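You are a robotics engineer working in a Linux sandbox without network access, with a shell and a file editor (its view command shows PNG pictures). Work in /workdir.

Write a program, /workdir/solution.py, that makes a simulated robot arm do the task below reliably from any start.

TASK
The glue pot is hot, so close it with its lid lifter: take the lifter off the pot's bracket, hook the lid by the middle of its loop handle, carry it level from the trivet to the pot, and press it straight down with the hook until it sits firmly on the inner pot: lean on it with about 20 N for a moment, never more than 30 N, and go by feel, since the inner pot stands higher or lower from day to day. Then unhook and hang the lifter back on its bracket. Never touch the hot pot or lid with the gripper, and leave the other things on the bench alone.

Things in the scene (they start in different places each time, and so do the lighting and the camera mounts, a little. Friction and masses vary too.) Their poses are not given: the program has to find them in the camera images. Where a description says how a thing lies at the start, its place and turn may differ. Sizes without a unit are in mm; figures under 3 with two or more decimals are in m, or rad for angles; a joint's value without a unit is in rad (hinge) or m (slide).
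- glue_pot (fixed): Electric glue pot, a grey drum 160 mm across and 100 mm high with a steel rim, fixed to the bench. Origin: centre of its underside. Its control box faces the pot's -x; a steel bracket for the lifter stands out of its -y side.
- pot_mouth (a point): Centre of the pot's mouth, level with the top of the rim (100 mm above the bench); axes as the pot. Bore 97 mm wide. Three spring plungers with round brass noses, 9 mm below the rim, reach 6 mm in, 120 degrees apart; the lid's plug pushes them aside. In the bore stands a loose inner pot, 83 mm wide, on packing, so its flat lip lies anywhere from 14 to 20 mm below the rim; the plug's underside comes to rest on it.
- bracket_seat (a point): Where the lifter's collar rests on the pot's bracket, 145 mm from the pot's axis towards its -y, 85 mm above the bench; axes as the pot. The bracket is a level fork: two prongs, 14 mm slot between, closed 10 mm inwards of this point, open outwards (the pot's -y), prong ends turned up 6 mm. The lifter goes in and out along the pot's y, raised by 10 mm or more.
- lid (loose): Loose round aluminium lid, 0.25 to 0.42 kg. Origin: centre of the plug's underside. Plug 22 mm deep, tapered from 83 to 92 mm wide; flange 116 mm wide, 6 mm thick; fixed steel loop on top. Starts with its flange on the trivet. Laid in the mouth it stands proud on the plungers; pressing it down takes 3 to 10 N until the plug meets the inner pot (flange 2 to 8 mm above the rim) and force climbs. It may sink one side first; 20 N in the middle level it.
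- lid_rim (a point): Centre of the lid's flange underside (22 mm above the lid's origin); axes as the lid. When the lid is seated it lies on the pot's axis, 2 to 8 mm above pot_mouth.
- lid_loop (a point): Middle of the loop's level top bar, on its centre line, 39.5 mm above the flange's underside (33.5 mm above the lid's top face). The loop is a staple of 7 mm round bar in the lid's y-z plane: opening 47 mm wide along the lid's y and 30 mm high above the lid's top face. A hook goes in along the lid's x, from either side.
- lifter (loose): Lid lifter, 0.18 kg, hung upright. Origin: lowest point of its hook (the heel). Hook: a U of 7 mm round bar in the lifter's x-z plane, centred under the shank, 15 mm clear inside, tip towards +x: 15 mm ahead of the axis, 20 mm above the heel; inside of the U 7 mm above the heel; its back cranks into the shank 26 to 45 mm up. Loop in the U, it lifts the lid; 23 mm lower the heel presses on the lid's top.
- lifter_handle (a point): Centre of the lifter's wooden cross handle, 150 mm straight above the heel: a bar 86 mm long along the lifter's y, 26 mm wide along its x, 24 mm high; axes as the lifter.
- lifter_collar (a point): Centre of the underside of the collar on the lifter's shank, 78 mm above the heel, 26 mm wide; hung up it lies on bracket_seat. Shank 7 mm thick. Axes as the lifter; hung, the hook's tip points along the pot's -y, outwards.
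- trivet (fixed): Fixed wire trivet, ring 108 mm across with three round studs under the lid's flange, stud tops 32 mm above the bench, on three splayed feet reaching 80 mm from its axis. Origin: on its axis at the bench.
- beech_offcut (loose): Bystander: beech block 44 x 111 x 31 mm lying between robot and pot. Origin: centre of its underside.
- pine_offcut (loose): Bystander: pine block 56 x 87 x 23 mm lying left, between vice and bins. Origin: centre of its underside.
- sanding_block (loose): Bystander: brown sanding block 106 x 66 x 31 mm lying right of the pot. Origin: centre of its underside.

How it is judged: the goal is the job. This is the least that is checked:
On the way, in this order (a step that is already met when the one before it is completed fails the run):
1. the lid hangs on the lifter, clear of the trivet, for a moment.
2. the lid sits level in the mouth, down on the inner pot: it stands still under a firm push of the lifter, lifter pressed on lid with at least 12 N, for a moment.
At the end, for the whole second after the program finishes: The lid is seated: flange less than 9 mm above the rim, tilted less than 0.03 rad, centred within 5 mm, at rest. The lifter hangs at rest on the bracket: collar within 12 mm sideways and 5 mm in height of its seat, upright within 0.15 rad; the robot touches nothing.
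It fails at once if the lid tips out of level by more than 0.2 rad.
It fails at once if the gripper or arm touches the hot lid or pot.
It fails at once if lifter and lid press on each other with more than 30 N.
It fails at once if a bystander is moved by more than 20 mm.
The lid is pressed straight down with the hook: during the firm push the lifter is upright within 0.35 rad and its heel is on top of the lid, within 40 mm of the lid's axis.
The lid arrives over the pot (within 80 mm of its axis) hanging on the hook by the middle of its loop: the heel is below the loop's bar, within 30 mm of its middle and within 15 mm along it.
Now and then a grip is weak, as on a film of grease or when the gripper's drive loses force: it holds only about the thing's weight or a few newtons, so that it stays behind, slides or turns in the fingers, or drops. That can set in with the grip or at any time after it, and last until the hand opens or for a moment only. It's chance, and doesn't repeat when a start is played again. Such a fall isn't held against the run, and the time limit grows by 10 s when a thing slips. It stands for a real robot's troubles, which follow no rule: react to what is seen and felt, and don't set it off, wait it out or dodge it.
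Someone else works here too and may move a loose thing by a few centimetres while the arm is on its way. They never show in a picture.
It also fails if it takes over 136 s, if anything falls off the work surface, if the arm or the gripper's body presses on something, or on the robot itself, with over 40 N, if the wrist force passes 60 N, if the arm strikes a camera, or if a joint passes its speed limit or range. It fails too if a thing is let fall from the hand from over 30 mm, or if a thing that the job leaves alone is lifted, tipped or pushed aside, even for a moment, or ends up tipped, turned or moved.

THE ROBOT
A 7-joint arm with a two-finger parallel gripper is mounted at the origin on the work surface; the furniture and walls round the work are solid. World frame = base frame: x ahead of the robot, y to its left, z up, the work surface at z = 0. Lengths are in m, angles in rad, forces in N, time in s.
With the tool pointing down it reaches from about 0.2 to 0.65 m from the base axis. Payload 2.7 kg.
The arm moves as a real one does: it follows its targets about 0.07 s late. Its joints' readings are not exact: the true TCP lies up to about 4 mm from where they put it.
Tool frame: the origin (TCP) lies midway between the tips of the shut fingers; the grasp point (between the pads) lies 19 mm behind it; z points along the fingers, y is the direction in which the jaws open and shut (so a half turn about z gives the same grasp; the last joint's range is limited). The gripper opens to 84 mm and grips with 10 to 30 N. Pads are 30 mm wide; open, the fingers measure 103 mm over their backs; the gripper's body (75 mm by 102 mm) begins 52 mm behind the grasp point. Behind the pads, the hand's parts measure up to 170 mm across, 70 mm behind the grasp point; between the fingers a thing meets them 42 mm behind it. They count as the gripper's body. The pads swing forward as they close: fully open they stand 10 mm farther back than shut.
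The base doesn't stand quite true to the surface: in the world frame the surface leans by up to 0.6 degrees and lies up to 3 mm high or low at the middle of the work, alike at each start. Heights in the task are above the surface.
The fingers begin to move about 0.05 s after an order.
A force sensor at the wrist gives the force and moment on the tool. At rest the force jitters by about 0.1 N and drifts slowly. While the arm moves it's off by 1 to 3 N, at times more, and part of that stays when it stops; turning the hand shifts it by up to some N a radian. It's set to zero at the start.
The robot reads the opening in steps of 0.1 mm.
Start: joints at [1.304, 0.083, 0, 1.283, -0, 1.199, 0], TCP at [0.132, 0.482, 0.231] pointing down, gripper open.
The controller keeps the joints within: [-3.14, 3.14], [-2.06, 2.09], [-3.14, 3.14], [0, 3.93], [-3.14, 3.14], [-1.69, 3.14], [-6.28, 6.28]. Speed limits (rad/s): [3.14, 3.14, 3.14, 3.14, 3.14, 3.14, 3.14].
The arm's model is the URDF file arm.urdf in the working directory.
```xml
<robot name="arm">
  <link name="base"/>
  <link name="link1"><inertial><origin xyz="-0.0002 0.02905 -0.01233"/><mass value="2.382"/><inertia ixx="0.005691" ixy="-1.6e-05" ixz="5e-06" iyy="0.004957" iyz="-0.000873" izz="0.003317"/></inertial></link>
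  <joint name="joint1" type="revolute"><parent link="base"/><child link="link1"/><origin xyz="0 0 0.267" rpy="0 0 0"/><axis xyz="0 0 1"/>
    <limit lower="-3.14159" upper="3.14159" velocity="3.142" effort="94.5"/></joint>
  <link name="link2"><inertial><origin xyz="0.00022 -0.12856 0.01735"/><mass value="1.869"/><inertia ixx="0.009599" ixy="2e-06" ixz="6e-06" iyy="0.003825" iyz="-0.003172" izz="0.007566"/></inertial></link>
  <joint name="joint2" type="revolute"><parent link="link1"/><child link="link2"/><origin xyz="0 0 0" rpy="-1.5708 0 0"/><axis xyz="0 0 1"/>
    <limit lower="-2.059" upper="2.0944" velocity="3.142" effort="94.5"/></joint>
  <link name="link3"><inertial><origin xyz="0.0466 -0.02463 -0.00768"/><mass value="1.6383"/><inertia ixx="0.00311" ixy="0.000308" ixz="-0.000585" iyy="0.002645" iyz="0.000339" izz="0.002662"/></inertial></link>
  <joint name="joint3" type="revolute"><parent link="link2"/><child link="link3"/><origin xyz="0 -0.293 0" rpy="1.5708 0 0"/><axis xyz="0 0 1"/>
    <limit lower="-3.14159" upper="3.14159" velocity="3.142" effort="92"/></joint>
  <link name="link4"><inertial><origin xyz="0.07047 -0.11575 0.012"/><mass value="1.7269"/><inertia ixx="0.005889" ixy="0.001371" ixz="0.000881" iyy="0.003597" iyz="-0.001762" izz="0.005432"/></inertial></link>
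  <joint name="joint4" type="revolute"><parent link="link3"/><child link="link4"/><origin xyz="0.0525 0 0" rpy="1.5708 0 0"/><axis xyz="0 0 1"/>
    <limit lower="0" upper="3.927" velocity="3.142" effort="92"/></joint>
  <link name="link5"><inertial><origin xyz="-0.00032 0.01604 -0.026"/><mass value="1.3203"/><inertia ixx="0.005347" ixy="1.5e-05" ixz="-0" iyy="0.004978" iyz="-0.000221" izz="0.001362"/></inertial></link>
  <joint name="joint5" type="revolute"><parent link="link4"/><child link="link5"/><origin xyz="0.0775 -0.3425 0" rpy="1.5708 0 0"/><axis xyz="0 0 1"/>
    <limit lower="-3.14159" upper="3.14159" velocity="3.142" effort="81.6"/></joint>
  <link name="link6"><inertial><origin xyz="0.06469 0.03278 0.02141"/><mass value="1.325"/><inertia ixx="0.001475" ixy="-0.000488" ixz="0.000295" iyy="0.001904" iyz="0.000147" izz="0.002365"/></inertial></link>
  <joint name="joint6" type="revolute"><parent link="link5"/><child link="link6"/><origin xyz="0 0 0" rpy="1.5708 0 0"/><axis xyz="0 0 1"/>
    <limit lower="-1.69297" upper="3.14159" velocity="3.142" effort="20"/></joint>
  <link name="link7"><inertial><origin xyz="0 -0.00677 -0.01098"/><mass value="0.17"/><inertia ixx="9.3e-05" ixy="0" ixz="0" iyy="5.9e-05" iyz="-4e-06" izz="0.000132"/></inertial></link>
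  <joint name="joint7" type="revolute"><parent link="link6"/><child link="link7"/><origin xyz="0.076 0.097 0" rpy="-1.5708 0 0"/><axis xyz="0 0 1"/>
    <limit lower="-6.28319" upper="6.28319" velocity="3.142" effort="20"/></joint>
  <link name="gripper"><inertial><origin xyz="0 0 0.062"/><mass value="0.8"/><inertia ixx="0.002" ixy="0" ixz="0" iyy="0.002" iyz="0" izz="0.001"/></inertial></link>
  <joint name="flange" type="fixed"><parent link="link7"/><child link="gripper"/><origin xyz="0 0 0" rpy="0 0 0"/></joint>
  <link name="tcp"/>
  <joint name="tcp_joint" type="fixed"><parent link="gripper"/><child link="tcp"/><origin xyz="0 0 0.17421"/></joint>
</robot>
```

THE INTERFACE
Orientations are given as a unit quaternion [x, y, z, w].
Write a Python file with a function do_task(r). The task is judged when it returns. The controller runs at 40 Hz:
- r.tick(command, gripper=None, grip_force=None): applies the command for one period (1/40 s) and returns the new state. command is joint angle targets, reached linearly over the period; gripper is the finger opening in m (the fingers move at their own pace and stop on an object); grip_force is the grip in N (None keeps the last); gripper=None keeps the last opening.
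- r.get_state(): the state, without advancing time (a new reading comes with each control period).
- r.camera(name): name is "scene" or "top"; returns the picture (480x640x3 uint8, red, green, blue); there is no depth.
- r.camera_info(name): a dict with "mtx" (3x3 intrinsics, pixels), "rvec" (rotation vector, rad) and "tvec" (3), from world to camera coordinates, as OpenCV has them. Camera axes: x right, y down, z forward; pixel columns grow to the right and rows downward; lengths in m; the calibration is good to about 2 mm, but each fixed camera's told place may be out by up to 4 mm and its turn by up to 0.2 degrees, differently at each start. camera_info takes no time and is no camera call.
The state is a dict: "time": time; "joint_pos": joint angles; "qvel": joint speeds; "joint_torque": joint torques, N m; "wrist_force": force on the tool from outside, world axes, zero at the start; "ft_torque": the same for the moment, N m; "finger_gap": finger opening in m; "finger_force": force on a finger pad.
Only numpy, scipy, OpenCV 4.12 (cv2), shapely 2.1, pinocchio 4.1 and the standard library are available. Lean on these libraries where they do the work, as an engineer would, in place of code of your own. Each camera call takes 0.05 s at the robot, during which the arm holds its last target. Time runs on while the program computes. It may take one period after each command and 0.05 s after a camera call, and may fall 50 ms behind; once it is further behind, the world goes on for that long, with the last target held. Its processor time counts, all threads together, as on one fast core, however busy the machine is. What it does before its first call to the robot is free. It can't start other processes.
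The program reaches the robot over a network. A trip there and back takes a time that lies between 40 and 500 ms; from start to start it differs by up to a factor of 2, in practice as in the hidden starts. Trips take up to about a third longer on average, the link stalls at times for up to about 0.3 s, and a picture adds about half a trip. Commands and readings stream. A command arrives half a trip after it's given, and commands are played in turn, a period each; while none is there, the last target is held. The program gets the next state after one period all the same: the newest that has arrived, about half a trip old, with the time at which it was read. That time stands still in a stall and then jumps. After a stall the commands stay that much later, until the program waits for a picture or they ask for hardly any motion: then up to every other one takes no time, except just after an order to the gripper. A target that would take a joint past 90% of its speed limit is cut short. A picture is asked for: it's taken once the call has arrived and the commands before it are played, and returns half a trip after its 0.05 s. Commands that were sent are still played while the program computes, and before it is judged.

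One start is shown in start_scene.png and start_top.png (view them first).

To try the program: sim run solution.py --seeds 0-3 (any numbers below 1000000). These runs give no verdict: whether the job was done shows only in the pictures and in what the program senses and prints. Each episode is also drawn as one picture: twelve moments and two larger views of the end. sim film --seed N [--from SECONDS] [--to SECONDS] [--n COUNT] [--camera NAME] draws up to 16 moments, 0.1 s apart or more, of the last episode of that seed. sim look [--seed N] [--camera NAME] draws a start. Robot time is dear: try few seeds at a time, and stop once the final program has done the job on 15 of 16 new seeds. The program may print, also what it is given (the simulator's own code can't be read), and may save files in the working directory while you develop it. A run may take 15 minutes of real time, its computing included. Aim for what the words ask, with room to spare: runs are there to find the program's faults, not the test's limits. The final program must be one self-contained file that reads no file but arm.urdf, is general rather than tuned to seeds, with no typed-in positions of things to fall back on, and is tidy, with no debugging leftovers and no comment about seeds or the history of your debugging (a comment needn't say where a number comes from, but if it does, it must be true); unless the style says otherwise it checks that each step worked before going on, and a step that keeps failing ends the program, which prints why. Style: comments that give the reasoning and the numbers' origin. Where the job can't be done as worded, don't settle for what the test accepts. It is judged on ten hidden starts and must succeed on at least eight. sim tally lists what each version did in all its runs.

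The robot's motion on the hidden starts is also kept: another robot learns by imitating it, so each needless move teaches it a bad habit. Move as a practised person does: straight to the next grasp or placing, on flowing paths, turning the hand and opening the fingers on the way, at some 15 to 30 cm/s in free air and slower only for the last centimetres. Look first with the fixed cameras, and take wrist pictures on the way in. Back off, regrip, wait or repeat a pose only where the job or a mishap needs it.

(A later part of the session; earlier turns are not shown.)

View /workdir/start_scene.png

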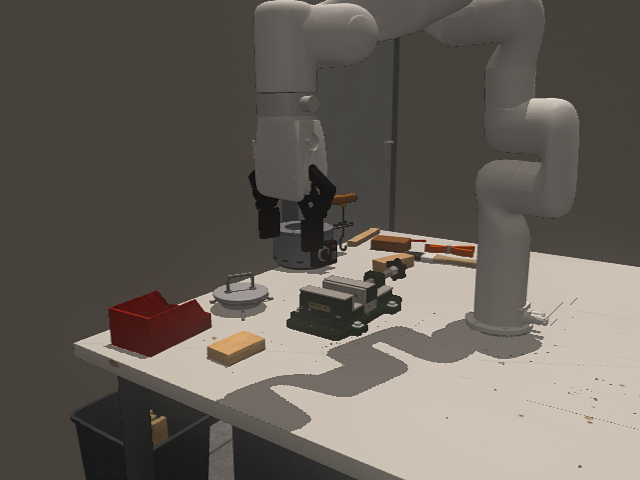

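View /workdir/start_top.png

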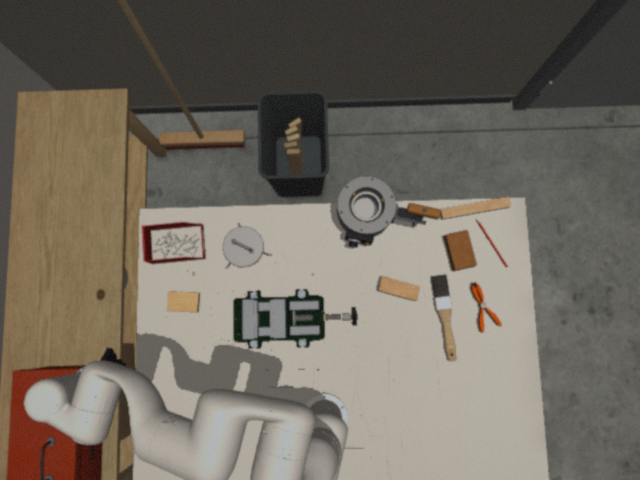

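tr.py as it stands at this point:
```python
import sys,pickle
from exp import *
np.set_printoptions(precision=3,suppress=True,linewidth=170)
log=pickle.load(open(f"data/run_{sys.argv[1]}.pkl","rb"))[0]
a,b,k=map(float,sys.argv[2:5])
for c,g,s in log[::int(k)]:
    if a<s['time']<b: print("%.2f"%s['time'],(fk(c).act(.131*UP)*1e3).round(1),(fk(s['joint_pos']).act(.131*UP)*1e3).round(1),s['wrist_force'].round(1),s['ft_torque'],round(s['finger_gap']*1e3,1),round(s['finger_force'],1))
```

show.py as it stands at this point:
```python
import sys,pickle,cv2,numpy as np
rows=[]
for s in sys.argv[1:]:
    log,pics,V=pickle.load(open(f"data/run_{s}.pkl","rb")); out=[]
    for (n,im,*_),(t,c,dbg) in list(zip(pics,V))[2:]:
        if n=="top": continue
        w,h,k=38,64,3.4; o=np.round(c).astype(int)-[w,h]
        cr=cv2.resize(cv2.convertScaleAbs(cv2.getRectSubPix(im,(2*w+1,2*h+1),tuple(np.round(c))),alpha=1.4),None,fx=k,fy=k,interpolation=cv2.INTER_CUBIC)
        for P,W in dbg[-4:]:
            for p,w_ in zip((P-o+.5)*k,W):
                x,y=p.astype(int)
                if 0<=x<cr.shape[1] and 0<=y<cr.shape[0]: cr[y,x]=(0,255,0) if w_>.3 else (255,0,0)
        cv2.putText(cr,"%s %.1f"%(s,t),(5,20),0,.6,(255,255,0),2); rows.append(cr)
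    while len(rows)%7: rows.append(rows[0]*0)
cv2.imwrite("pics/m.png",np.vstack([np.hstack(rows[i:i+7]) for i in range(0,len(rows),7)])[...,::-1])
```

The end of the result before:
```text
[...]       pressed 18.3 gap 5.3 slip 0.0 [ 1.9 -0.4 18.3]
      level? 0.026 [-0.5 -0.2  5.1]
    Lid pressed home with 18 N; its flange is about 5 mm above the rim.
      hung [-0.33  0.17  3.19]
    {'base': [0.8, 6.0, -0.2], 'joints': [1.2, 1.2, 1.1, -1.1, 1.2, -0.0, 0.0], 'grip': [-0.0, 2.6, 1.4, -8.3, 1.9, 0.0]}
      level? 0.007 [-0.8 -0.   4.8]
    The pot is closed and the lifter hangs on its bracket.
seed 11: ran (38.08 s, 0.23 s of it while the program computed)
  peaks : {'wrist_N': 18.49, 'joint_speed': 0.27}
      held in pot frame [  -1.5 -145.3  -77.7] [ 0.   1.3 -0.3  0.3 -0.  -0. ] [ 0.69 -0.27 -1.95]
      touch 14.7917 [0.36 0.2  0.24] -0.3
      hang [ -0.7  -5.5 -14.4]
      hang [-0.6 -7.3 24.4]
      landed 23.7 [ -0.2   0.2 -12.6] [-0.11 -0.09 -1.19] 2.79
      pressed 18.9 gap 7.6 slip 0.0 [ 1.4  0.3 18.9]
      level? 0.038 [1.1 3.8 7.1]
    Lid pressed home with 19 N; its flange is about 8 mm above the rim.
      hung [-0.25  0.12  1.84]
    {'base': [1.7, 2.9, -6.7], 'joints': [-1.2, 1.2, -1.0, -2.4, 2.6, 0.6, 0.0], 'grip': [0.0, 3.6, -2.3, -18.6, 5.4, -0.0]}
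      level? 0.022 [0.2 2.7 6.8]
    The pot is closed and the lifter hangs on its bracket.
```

```bash
cd /workdir; cat data/out_11.txt | head -90; python3 tr.py 11 23.2 36 6; python3 show.py 8 11
```

View /workdir/pics/m.png

```text
seed 11: ran (38.08 s, 0.23 s of it while the program computed)
  peaks (forces smoothed over 0.04 s; joint_speed as a share of its limit): {'wrist_N': 18.49, 'joint_speed': 0.27}
  printed:
      look top 0.46 [131.8 482.3 100.3] [-0.01  0.01  0.02] 0.0
      look scene 1.08 [131.8 482.3 100.3] [-0.03 -0.02  0.07] 0.0
          handle score 0.13
          obs [0. 0.] 0.0 sig
        fit handle_outline q 0.75 [ 0.5  0.5 -0.   0.   0.  -2.9]
          obs [0.2 0.2] 0.0 sig
          obs [2.9] 0.0 sig
      lifter in pot frame [  -0.5 -144.9  -93. ] [-18.8 178.6]
          obs [0. 0.] 0.0 sig
        fit lid_outline q 0.64 [ 2.7  4.3 -3.7  0.   0.  15.3]
        fit lid_outline q 0.63 [ 1.8  3.3 -3.5  0.   0.  44.6]
        fit lid_outline q 0.61 [  2.5   4.2  -3.7   0.    0.  -78.6]
          obs [ 2.2 -1.8] 1.0 sig
          obs [-15.3] 0.1 sig
      look scene 6.2 [ 456.5 -236.     7. ] [-0.03  0.01  0.32] 0.0
        fit pot_outline q 0.59 [-1.  -1.3  2.   0.   0.   0. ]
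          obs [-0.6  0.8] 1.2 sig
        fit upper_lifter_outline q 0.62 [1.3 0.7 0.3 0.  0.  0. ]
          obs [0.5 0.1] 0.9 sig
        fit open_fingers_outline q 0.63 [-2.6 -1.7  0.4  0.   0.   0. ]
          obs [-1.1] 0.8 sig
          obs [ 0. -0.] 0.0 sig
      look scene 7.95 [ 458.1 -235.5   22.3] [ 0.69 -0.27 -1.95] 30.9
        fit upper_lifter_outline q 0.60 [-1.3 -0.7 -0.4  0.   0.   0. ]
          obs [-0.5 -0.2] 0.6 sig
      held in pot frame [  -1.5 -145.3  -77.7] [ 0.   1.3 -0.3  0.3 -0.  -0. ] [ 0.69 -0.27 -1.95]
      look scene 12.62 [600.2 206.3  87.8] [ 0.01  0.03 -2.02] 30.7
        fit lifter_outline q 0.58 [  0.7   1.8  -2.8 -27.4   0.2   0. ]
          obs [ 0.7 -1.2  0.2 -1.1] 2.2 sig
        fit lid_outline q 0.68 [0.1 0.1 0.1 0.  0.  2.4]
          obs [0.1 0. ] 0.1 sig
          obs [-2.4] 0.0 sig
      touch 14.7917 [0.36 0.2  0.24] -0.3
          obs [-0.3] 0.2 sig
      look scene 16.73 [572.4 192.1  67.1] [-0.01  0.04 -2.79] 30.2
        fit lifter_outline q 0.63 [  0.6   0.6   0.1 -21.2  17.8   0. ]
          obs [ 0.2  0.1 -1.1  0.2] 2.9 sig
          obs [0.9] 0.1 sig
        fit lid_outline q 0.64 [ -0.1  -0.   -0.3   3.9 -11.7 -19. ]
        fit lid_outline q 0.61 [-0.6 -0.3 -0.8 30.7 30.4 -1.2]
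        fit lid_outline q 0.60 [-1.1  1.4 -5.7 21.2 14.3 31.1]
          obs [-0.  -0.1] 0.4 sig
          obs [18.8] 0.2 sig
          obs [-7.  -9.9] 0.4 sig
      hang [ -0.7  -5.5 -14.4]
      look scene 21.17 [507.1 -98.4 167. ] [-0.03  0.07 -2.39] 30.3
        fit lifter_outline q 0.60 [ 1.6  1.1  0.2 12.2 11.4  0. ]
          obs [0.7 0.1 0.2 0. ] 1.4 sig
        fit hanging_lid_outline q 0.57 [  1.1   1.   -0.8   3.7 -19.1  59.3]
        fit hanging_lid_outline q 0.57 [  2.9   2.7  -2.6  -3.4  -2.5 -24.2]
        fit hanging_lid_outline q 0.57 [  1.6   1.3  -0.5 -89.4 -20.6  72.9]
          obs [ 0.6 -0.3] 1.4 sig
          obs [-59.1] 0.7 sig
          obs [-28.2 -18.9] 1.2 sig
      hang [-0.6 -7.3 24.4]
      landed 23.7 [ -0.2   0.2 -12.6] [-0.11 -0.09 -1.19] 2.79
      look scene 27.46 [511.4 -95.7 112. ] [ 1.35  0.3  18.86] 33.8
      pressed 18.9 gap 7.6 slip 0.0 [ 1.4  0.3 18.9]
          obs [1.4] 0.4 sig
        fit lid_outline q 0.69 [  3.8   3.1  -1.4  26.  -28.3  -8.8]
          obs [ 1.9 -0.5] 2.6 sig
          obs [9.1] 0.1 sig
      level? 0.038 [1.1 3.8 7.1]
    Lid pressed home with 19 N; its flange is about 8 mm above the rim.
      look scene 32.02 [ 445.9 -275.    33. ] [0.04 0.05 0.25] 30.2
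        fit upper_lifter_outline q 0.57 [-0.8 -0.6  0.6  4.8 -2.6  0. ]
          obs [-0.2  0.2 -0.1  0.2] 0.7 sig
      hung [-0.25  0.12  1.84]
    {'base': [1.7, 2.9, -6.7], 'joints': [-1.2, 1.2, -1.0, -2.4, 2.6, 0.6, 0.0], 'grip': [0.0, 3.6, -2.3, -18.6, 5.4, -0.0]}
      look scene 36.58 [ 459.1 -236.1   79.3] [-0.02 -0.07  1.46] 0.0
        fit upper_lifter_outline q 0.68 [-0.3 -0.2  0.1  0.   0.   0. ]
          obs [-0.1  0.1] 0.2 sig
        fit lid_outline q 0.67 [-2.7 -1.8 -0.6 21.7  5.1  3.7]
          obs [-1.2 -0.3] 2.7 sig
          obs [-3.7] 0.1 sig
      level? 0.022 [0.2 2.7 6.8]
    The pot is closed and the lifter hangs on its bracket.
seed 11 drawn, picture: /workdir/pics/film_34_11.png
1 run
23.23 [507.6 -99.9 139.3] [506.4 -99.6 142.5] [-0.1 -0.2 -4.3] [ 0.04  -0.004 -0.003] 25.4 30.3
23.36 [507.6 -99.9 137.8] [506.4 -99.6 141.1] [ 0.5  0.2 -4.2] [ 0.034 -0.008 -0.006] 25.4 30.3
23.51 [507.6 -99.9 136.3] [506.5 -99.6 139.6] [-0.1  0.4 -4.5] [ 0.011  0.005 -0.009] 25.4 30.3
23.67 [507.6 -99.9 134.8] [506.6 -99.7 138.2] [-0.   0.  -2.6] [-0.032  0.008 -0.   ] 25.4 30.5
23.82 [507.8 -99.7 134.3] [507.  -99.8 137.3] [-0.1  0.3 -1.6] [0.025 0.004 0.   ] 25.4 30.6
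23.98 [509.6 -98.6 131.7] [507.1 -99.8 135.9] [ 0.2 -0.2 -1.7] [ 0.018  0.005 -0.01 ] 25.4 30.6
24.13 [511.2 -97.5 127.8] [507.1 -99.8 134.3] [ 0.2  0.2 -1.7] [0.026 0.009 0.   ] 25.4 30.6
24.27 [511.1 -97.4 123. ] [507.2 -99.7 133.7] [ 0.  -0.1 -1.8] [ 0.017  0.014 -0.003] 25.4 30.6
24.43 [510.8 -97.4 118.3] [508.9 -98.8 131.7] [ 0.1  0.5 -1.2] [0.032 0.011 0.004] 25.4 30.6
24.57 [510.7 -97.4 116.2] [510.7 -97.5 127.9] [-0.1 -0.5 -1.4] [ 0.031 -0.009 -0.   ] 25.4 30.6
24.73 [510.7 -97.4 116.2] [510.7 -97.3 123.1] [-1.3 -0.5 -1.5] [ 0.03   0.009 -0.003] 25.4 30.6
24.88 [510.6 -97.4 116.2] [510.4 -97.3 118.3] [-0.5 -0.3 -2.2] [ 0.018 -0.002  0.004] 25.4 30.6
25.03 [510.7 -97.4 115.3] [510.  -97.3 115.5] [ 0.5  0.  -2. ] [ 0.026  0.005 -0.   ] 25.4 30.6
25.18 [510.7 -97.4 113.8] [510.2 -97.3 115.5] [ 0.5 -0.4 -1.8] [ 0.018  0.007 -0.001] 25.4 30.6
25.32 [510.7 -97.4 113.4] [510.1 -97.3 115.6] [ 0.3 -0.3 -1.7] [ 0.014  0.008 -0.004] 25.4 30.6
25.47 [510.7 -97.4 112.5] [510.4 -97.3 115.1] [-0.1 -0.2 -1.7] [ 0.024  0.001 -0.005] 25.4 30.6
25.62 [510.6 -97.4 110.7] [510.3 -97.3 113.6] [-0.   0.2  0.3] [0.072 0.086 0.006] 25.4 30.8
25.77 [510.2 -97.3 109.3] [510.5 -97.3 113.3] [-0.3  0.2  1.2] [0.059 0.156 0.001] 25.4 30.8
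25.93 [509.9 -97.3 108.3] [510.8 -97.3 112.9] [-0.1  0.5  1.7] [ 0.165  0.098 -0.004] 25.4 31.0
26.07 [509.5 -97.2 106.8] [511.2 -97.3 112.1] [-1.5  0.6  7.7] [ 0.158  0.477 -0.014] 25.4 31.4
26.23 [507.9 -96.9 106. ] [511.5 -97.4 111.9] [-2.9  0.6 11.4] [ 0.221  0.808 -0.01 ] 25.4 31.7
26.38 [507.1 -96.7 105.5] [511.7 -97.4 111.8] [-2.4  0.7 13.1] [ 0.32   0.621 -0.006] 25.4 32.0
26.52 [506.2 -96.6 105.3] [512.2 -97.4 111.6] [-3.4  1.1 17.8] [ 0.314  0.974 -0.022] 25.4 32.6
26.68 [505.5 -96.5 105.3] [511.8 -97.3 111.6] [-2.   0.8 18.3] [ 0.225  0.537 -0.   ] 25.4 32.8
27.48 [505.3 -96.4 105.3] [510.8 -97.  111.6] [ 1.3  0.6 17. ] [ 0.108 -0.42   0.009] 25.4 33.8
27.62 [505.9 -96.5 106.2] [510.8 -97.  111.6] [ 1.4  0.4 17. ] [ 0.108 -0.413  0.012] 25.4 33.8
27.77 [508.2 -96.9 109.8] [510.8 -97.  111.6] [ 1.3  0.5 17. ] [ 0.112 -0.436  0.013] 25.4 33.8
27.93 [510.4 -97.3 113.2] [510.8 -97.  111.6] [ 1.3  0.5 16.9] [ 0.103 -0.413  0.011] 25.4 33.8
28.06 [510.7 -97.4 113.8] [510.8 -97.  111.7] [ 1.4  0.4 13.2] [ 0.091 -0.475  0.014] 25.4 33.3
28.23 [510.8 -97.3 113.9] [510.4 -97.1 112.3] [ 0.7 -0.2  2.5] [-0.014 -0.217  0.004] 25.4 31.2
28.38 [511.8 -96.5 115.2] [510.1 -97.3 113. ] [-0.1  0.1 -1.7] [0.027 0.004 0.001] 25.4 30.2
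28.52 [514.9 -94.4 117.3] [510.4 -97.3 113.4] [-0.1  0.3 -1.4] [ 0.026  0.004 -0.001] 25.4 30.2
28.68 [520.6 -91.2 118.1] [510.3 -97.2 113.3] [-0.2  0.2 -1.6] [ 0.02   0.008 -0.001] 25.4 30.2
28.82 [527.1 -87.6 118.1] [511.  -96.6 114.3] [-0.3 -0.3 -1.5] [0.015 0.007 0.002] 25.4 30.2
28.98 [533.  -84.5 120.8] [514.2 -94.5 116.7] [ 0.9 -0.  -1.5] [0.029 0.013 0.002] 25.4 30.2
29.13 [535.6 -83.1 134.4] [519.8 -91.3 117.6] [ 0.   0.7 -2.3] [0.02  0.017 0.001] 25.4 30.2
29.27 [534.4 -84.9 154.3] [526.  -87.9 117.5] [ 0.7  0.4 -1.6] [ 0.026 -0.002  0.005] 25.4 30.2
29.41 [ 523.6 -100.5  163.6] [530.9 -85.1 118.5] [ 0.3 -0.1 -2.4] [ 0.031 -0.008 -0.008] 25.4 30.2
29.55 [ 502.8 -130.2  160.9] [534.  -83.  127.4] [ 0.   0.  -2.1] [ 0.031 -0.005  0.002] 25.4 30.2
29.73 [ 480.2 -162.5  156.1] [534.5 -83.9 150.5] [ 1.1  0.2 -1.2] [ 0.073 -0.016 -0.004] 25.4 30.2
29.87 [ 457.6 -194.8  151.3] [527.5 -94.8 162.8] [1.3 2.3 1.4] [ 0.099 -0.05   0.001] 25.4 30.2
30.01 [ 435.2 -227.   146.5] [ 509.2 -120.8  162.1] [-0.   1.  -0.6] [ 0.039 -0.014 -0.006] 25.4 30.2
30.15 [ 418.3 -253.8  138.8] [ 487.1 -152.   157.1] [-1.2 -0.2 -1.2] [ 0.024 -0.003 -0.003] 25.4 30.2
30.32 [ 417.3 -265.3  122.9] [ 460.6 -189.8  151.5] [-1.1 -2.3 -1.1] [ 0.024 -0.009 -0.007] 25.4 30.2
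30.48 [ 425.2 -268.3  102.4] [ 438.1 -222.   146.7] [-1.9  2.1 -3.3] [ 0.022 -0.006  0.001] 25.4 30.2
30.61 [ 433.6 -270.8   81.6] [ 421.1 -248.2  141.1] [-1.6  0.4 -3.3] [-0.032  0.047 -0.003] 25.4 30.2
30.77 [ 441.7 -273.1   61.3] [ 415.7 -265.2  126.9] [-1.6 -1.7 -2.2] [-0.035  0.037 -0.005] 25.4 30.2
30.92 [ 446.9 -274.7   45.6] [ 422.8 -268.3  106.5] [ 1.2 -0.2 -1.9] [ 0.022 -0.017  0.008] 25.4 30.2
31.07 [ 447.9 -275.    37.2] [ 431.8 -270.2   84.2] [-0.1  0.2 -1.4] [ 0.025 -0.002  0.001] 25.4 30.2
31.22 [ 447.9 -275.    34.2] [ 439.6 -272.4   64.7] [ 0.6  0.2 -1.9] [ 0.022 -0.018 -0.003] 25.4 30.2
31.38 [ 447.9 -275.    34. ] [ 445.7 -274.    45.7] [ 0.  -0.1 -2.5] [ 0.015 -0.039  0.001] 25.4 30.2
32.18 [ 448.  -274.9   33.9] [ 447.4 -274.7   33.3] [ 0.1 -0.3 -1.4] [ 0.019 -0.014 -0.007] 25.4 30.2
32.30 [ 448.8 -272.8   32.9] [ 447.4 -274.7   33.3] [ 0.  -0.2 -1.4] [ 0.021 -0.016 -0.005] 25.4 30.2
32.48 [ 450.2 -268.9   31.3] [ 447.5 -274.7   33.3] [ 0.1 -0.3 -1.4] [ 0.02  -0.009  0.007] 25.4 30.2
32.62 [ 451.5 -264.9   29.7] [ 447.5 -274.6   33.3] [ 0.  -0.3 -1.4] [ 0.018  0.001 -0.004] 25.4 30.2
32.76 [ 452.9 -260.9   28. ] [ 448.1 -273.4   32.7] [-0.2 -0.1 -1.6] [ 0.007 -0.011 -0.009] 25.4 30.2
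32.92 [ 454.3 -256.8   26.4] [ 449.4 -269.3   31. ] [ 0.3  0.3 -2. ] [ 0.021 -0.017 -0.006] 25.4 30.2
33.08 [ 456.1 -251.3   24.8] [ 450.8 -265.3   29.3] [-0.7 -0.8 -1.8] [ 0.016 -0.018  0.007] 25.4 30.2
33.21 [ 458.5 -244.5   23.1] [ 452.  -261.7   27.9] [-0.5  0.7 -1.3] [ 0.016 -0.01   0.009] 25.4 30.2
33.38 [ 460.3 -239.1   20.7] [ 453.5 -257.2   26.1] [-0.2  0.4 -1.2] [ 0.022 -0.011  0.006] 25.4 30.2
33.52 [ 460.5 -237.8   16.6] [ 455.3 -252.1   24.4] [-0.1 -0.3 -1.5] [ 0.004 -0.01   0.01 ] 25.4 30.2
33.67 [ 460.4 -237.7   11.9] [ 457.5 -245.3   22.7] [ 0.2  0.1 -1.8] [ 0.026 -0.013  0.007] 25.4 30.2
33.83 [ 460.2 -237.7    8. ] [ 459.8 -239.1   20.5] [-0.3  0.  -1.4] [ 0.039 -0.023  0.003] 25.4 30.2
33.98 [ 460.2 -237.6    6.9] [ 460.3 -237.4   16.8] [-0.2  0.3 -1.7] [ 0.025 -0.016 -0.001] 25.4 30.2
34.12 [ 460.2 -237.6    6.9] [ 459.9 -237.4   12.3] [ 0.1 -1.1 -1.8] [ 0.021 -0.009  0.002] 25.4 30.2
34.27 [ 460.2 -237.6    6.9] [ 459.6 -237.4    8. ] [-0.4 -0.5 -1.9] [ 0.008 -0.017 -0.003] 25.4 30.2
34.42 [ 460.2 -237.6    6.9] [ 460.  -237.6    6.9] [-0.9  0.3  1.2] [ 0.072  0.1   -0.004] 25.4 30.4
34.58 [ 460.2 -237.6    6.9] [ 460.1 -237.6    6.9] [-0.6  0.1  0.4] [ 0.064  0.057 -0.006] 25.4 30.3
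34.73 [ 460.2 -237.6    6.9] [ 460.1 -237.6    6.9] [-0.6  0.1  0.3] [ 0.064  0.059 -0.002] 25.4 30.3
34.88 [ 460.2 -237.6    6.9] [ 460.1 -237.6    6.9] [-0.7  0.1  0.5] [0.061 0.061 0.011] 25.4 30.3
35.02 [ 460.2 -237.6    6.9] [ 460.1 -237.6    6.9] [-0.6  0.1  0.3] [0.066 0.055 0.003] 25.4 30.3
35.17 [ 460.2 -237.6    9.4] [ 460.1 -237.6    6.8] [-0.3  0.1  0.1] [ 0.016 -0.001  0.005] 30.1 0.0
35.31 [ 460.4 -237.4   22.8] [ 460.2 -237.6    6.9] [-0.2 -0.1  0.4] [ 0.011 -0.003  0.002] 51.3 0.0
35.47 [ 460.7 -237.    44.4] [ 460.2 -237.6    6.9] [-0.2  0.   0.1] [ 0.018 -0.017  0.013] 59.9 0.0
35.62 [ 461.  -236.6   65. ] [ 459.9 -237.4    8.4] [-0.5  0.3 -0.3] [ 0.006 -0.014  0.009] 59.9 0.0
35.77 [ 461.1 -236.4   75.6] [ 459.6 -237.    19.3] [-0.2 -0.7  0.4] [ 0.007 -0.012  0.005] 59.9 0.0
35.91 [ 461.2 -236.4   76.9] [ 460.2 -236.9   38. ] [-0.2 -0.   1.6] [ 0.014 -0.001  0.002] 59.9 0.0
```

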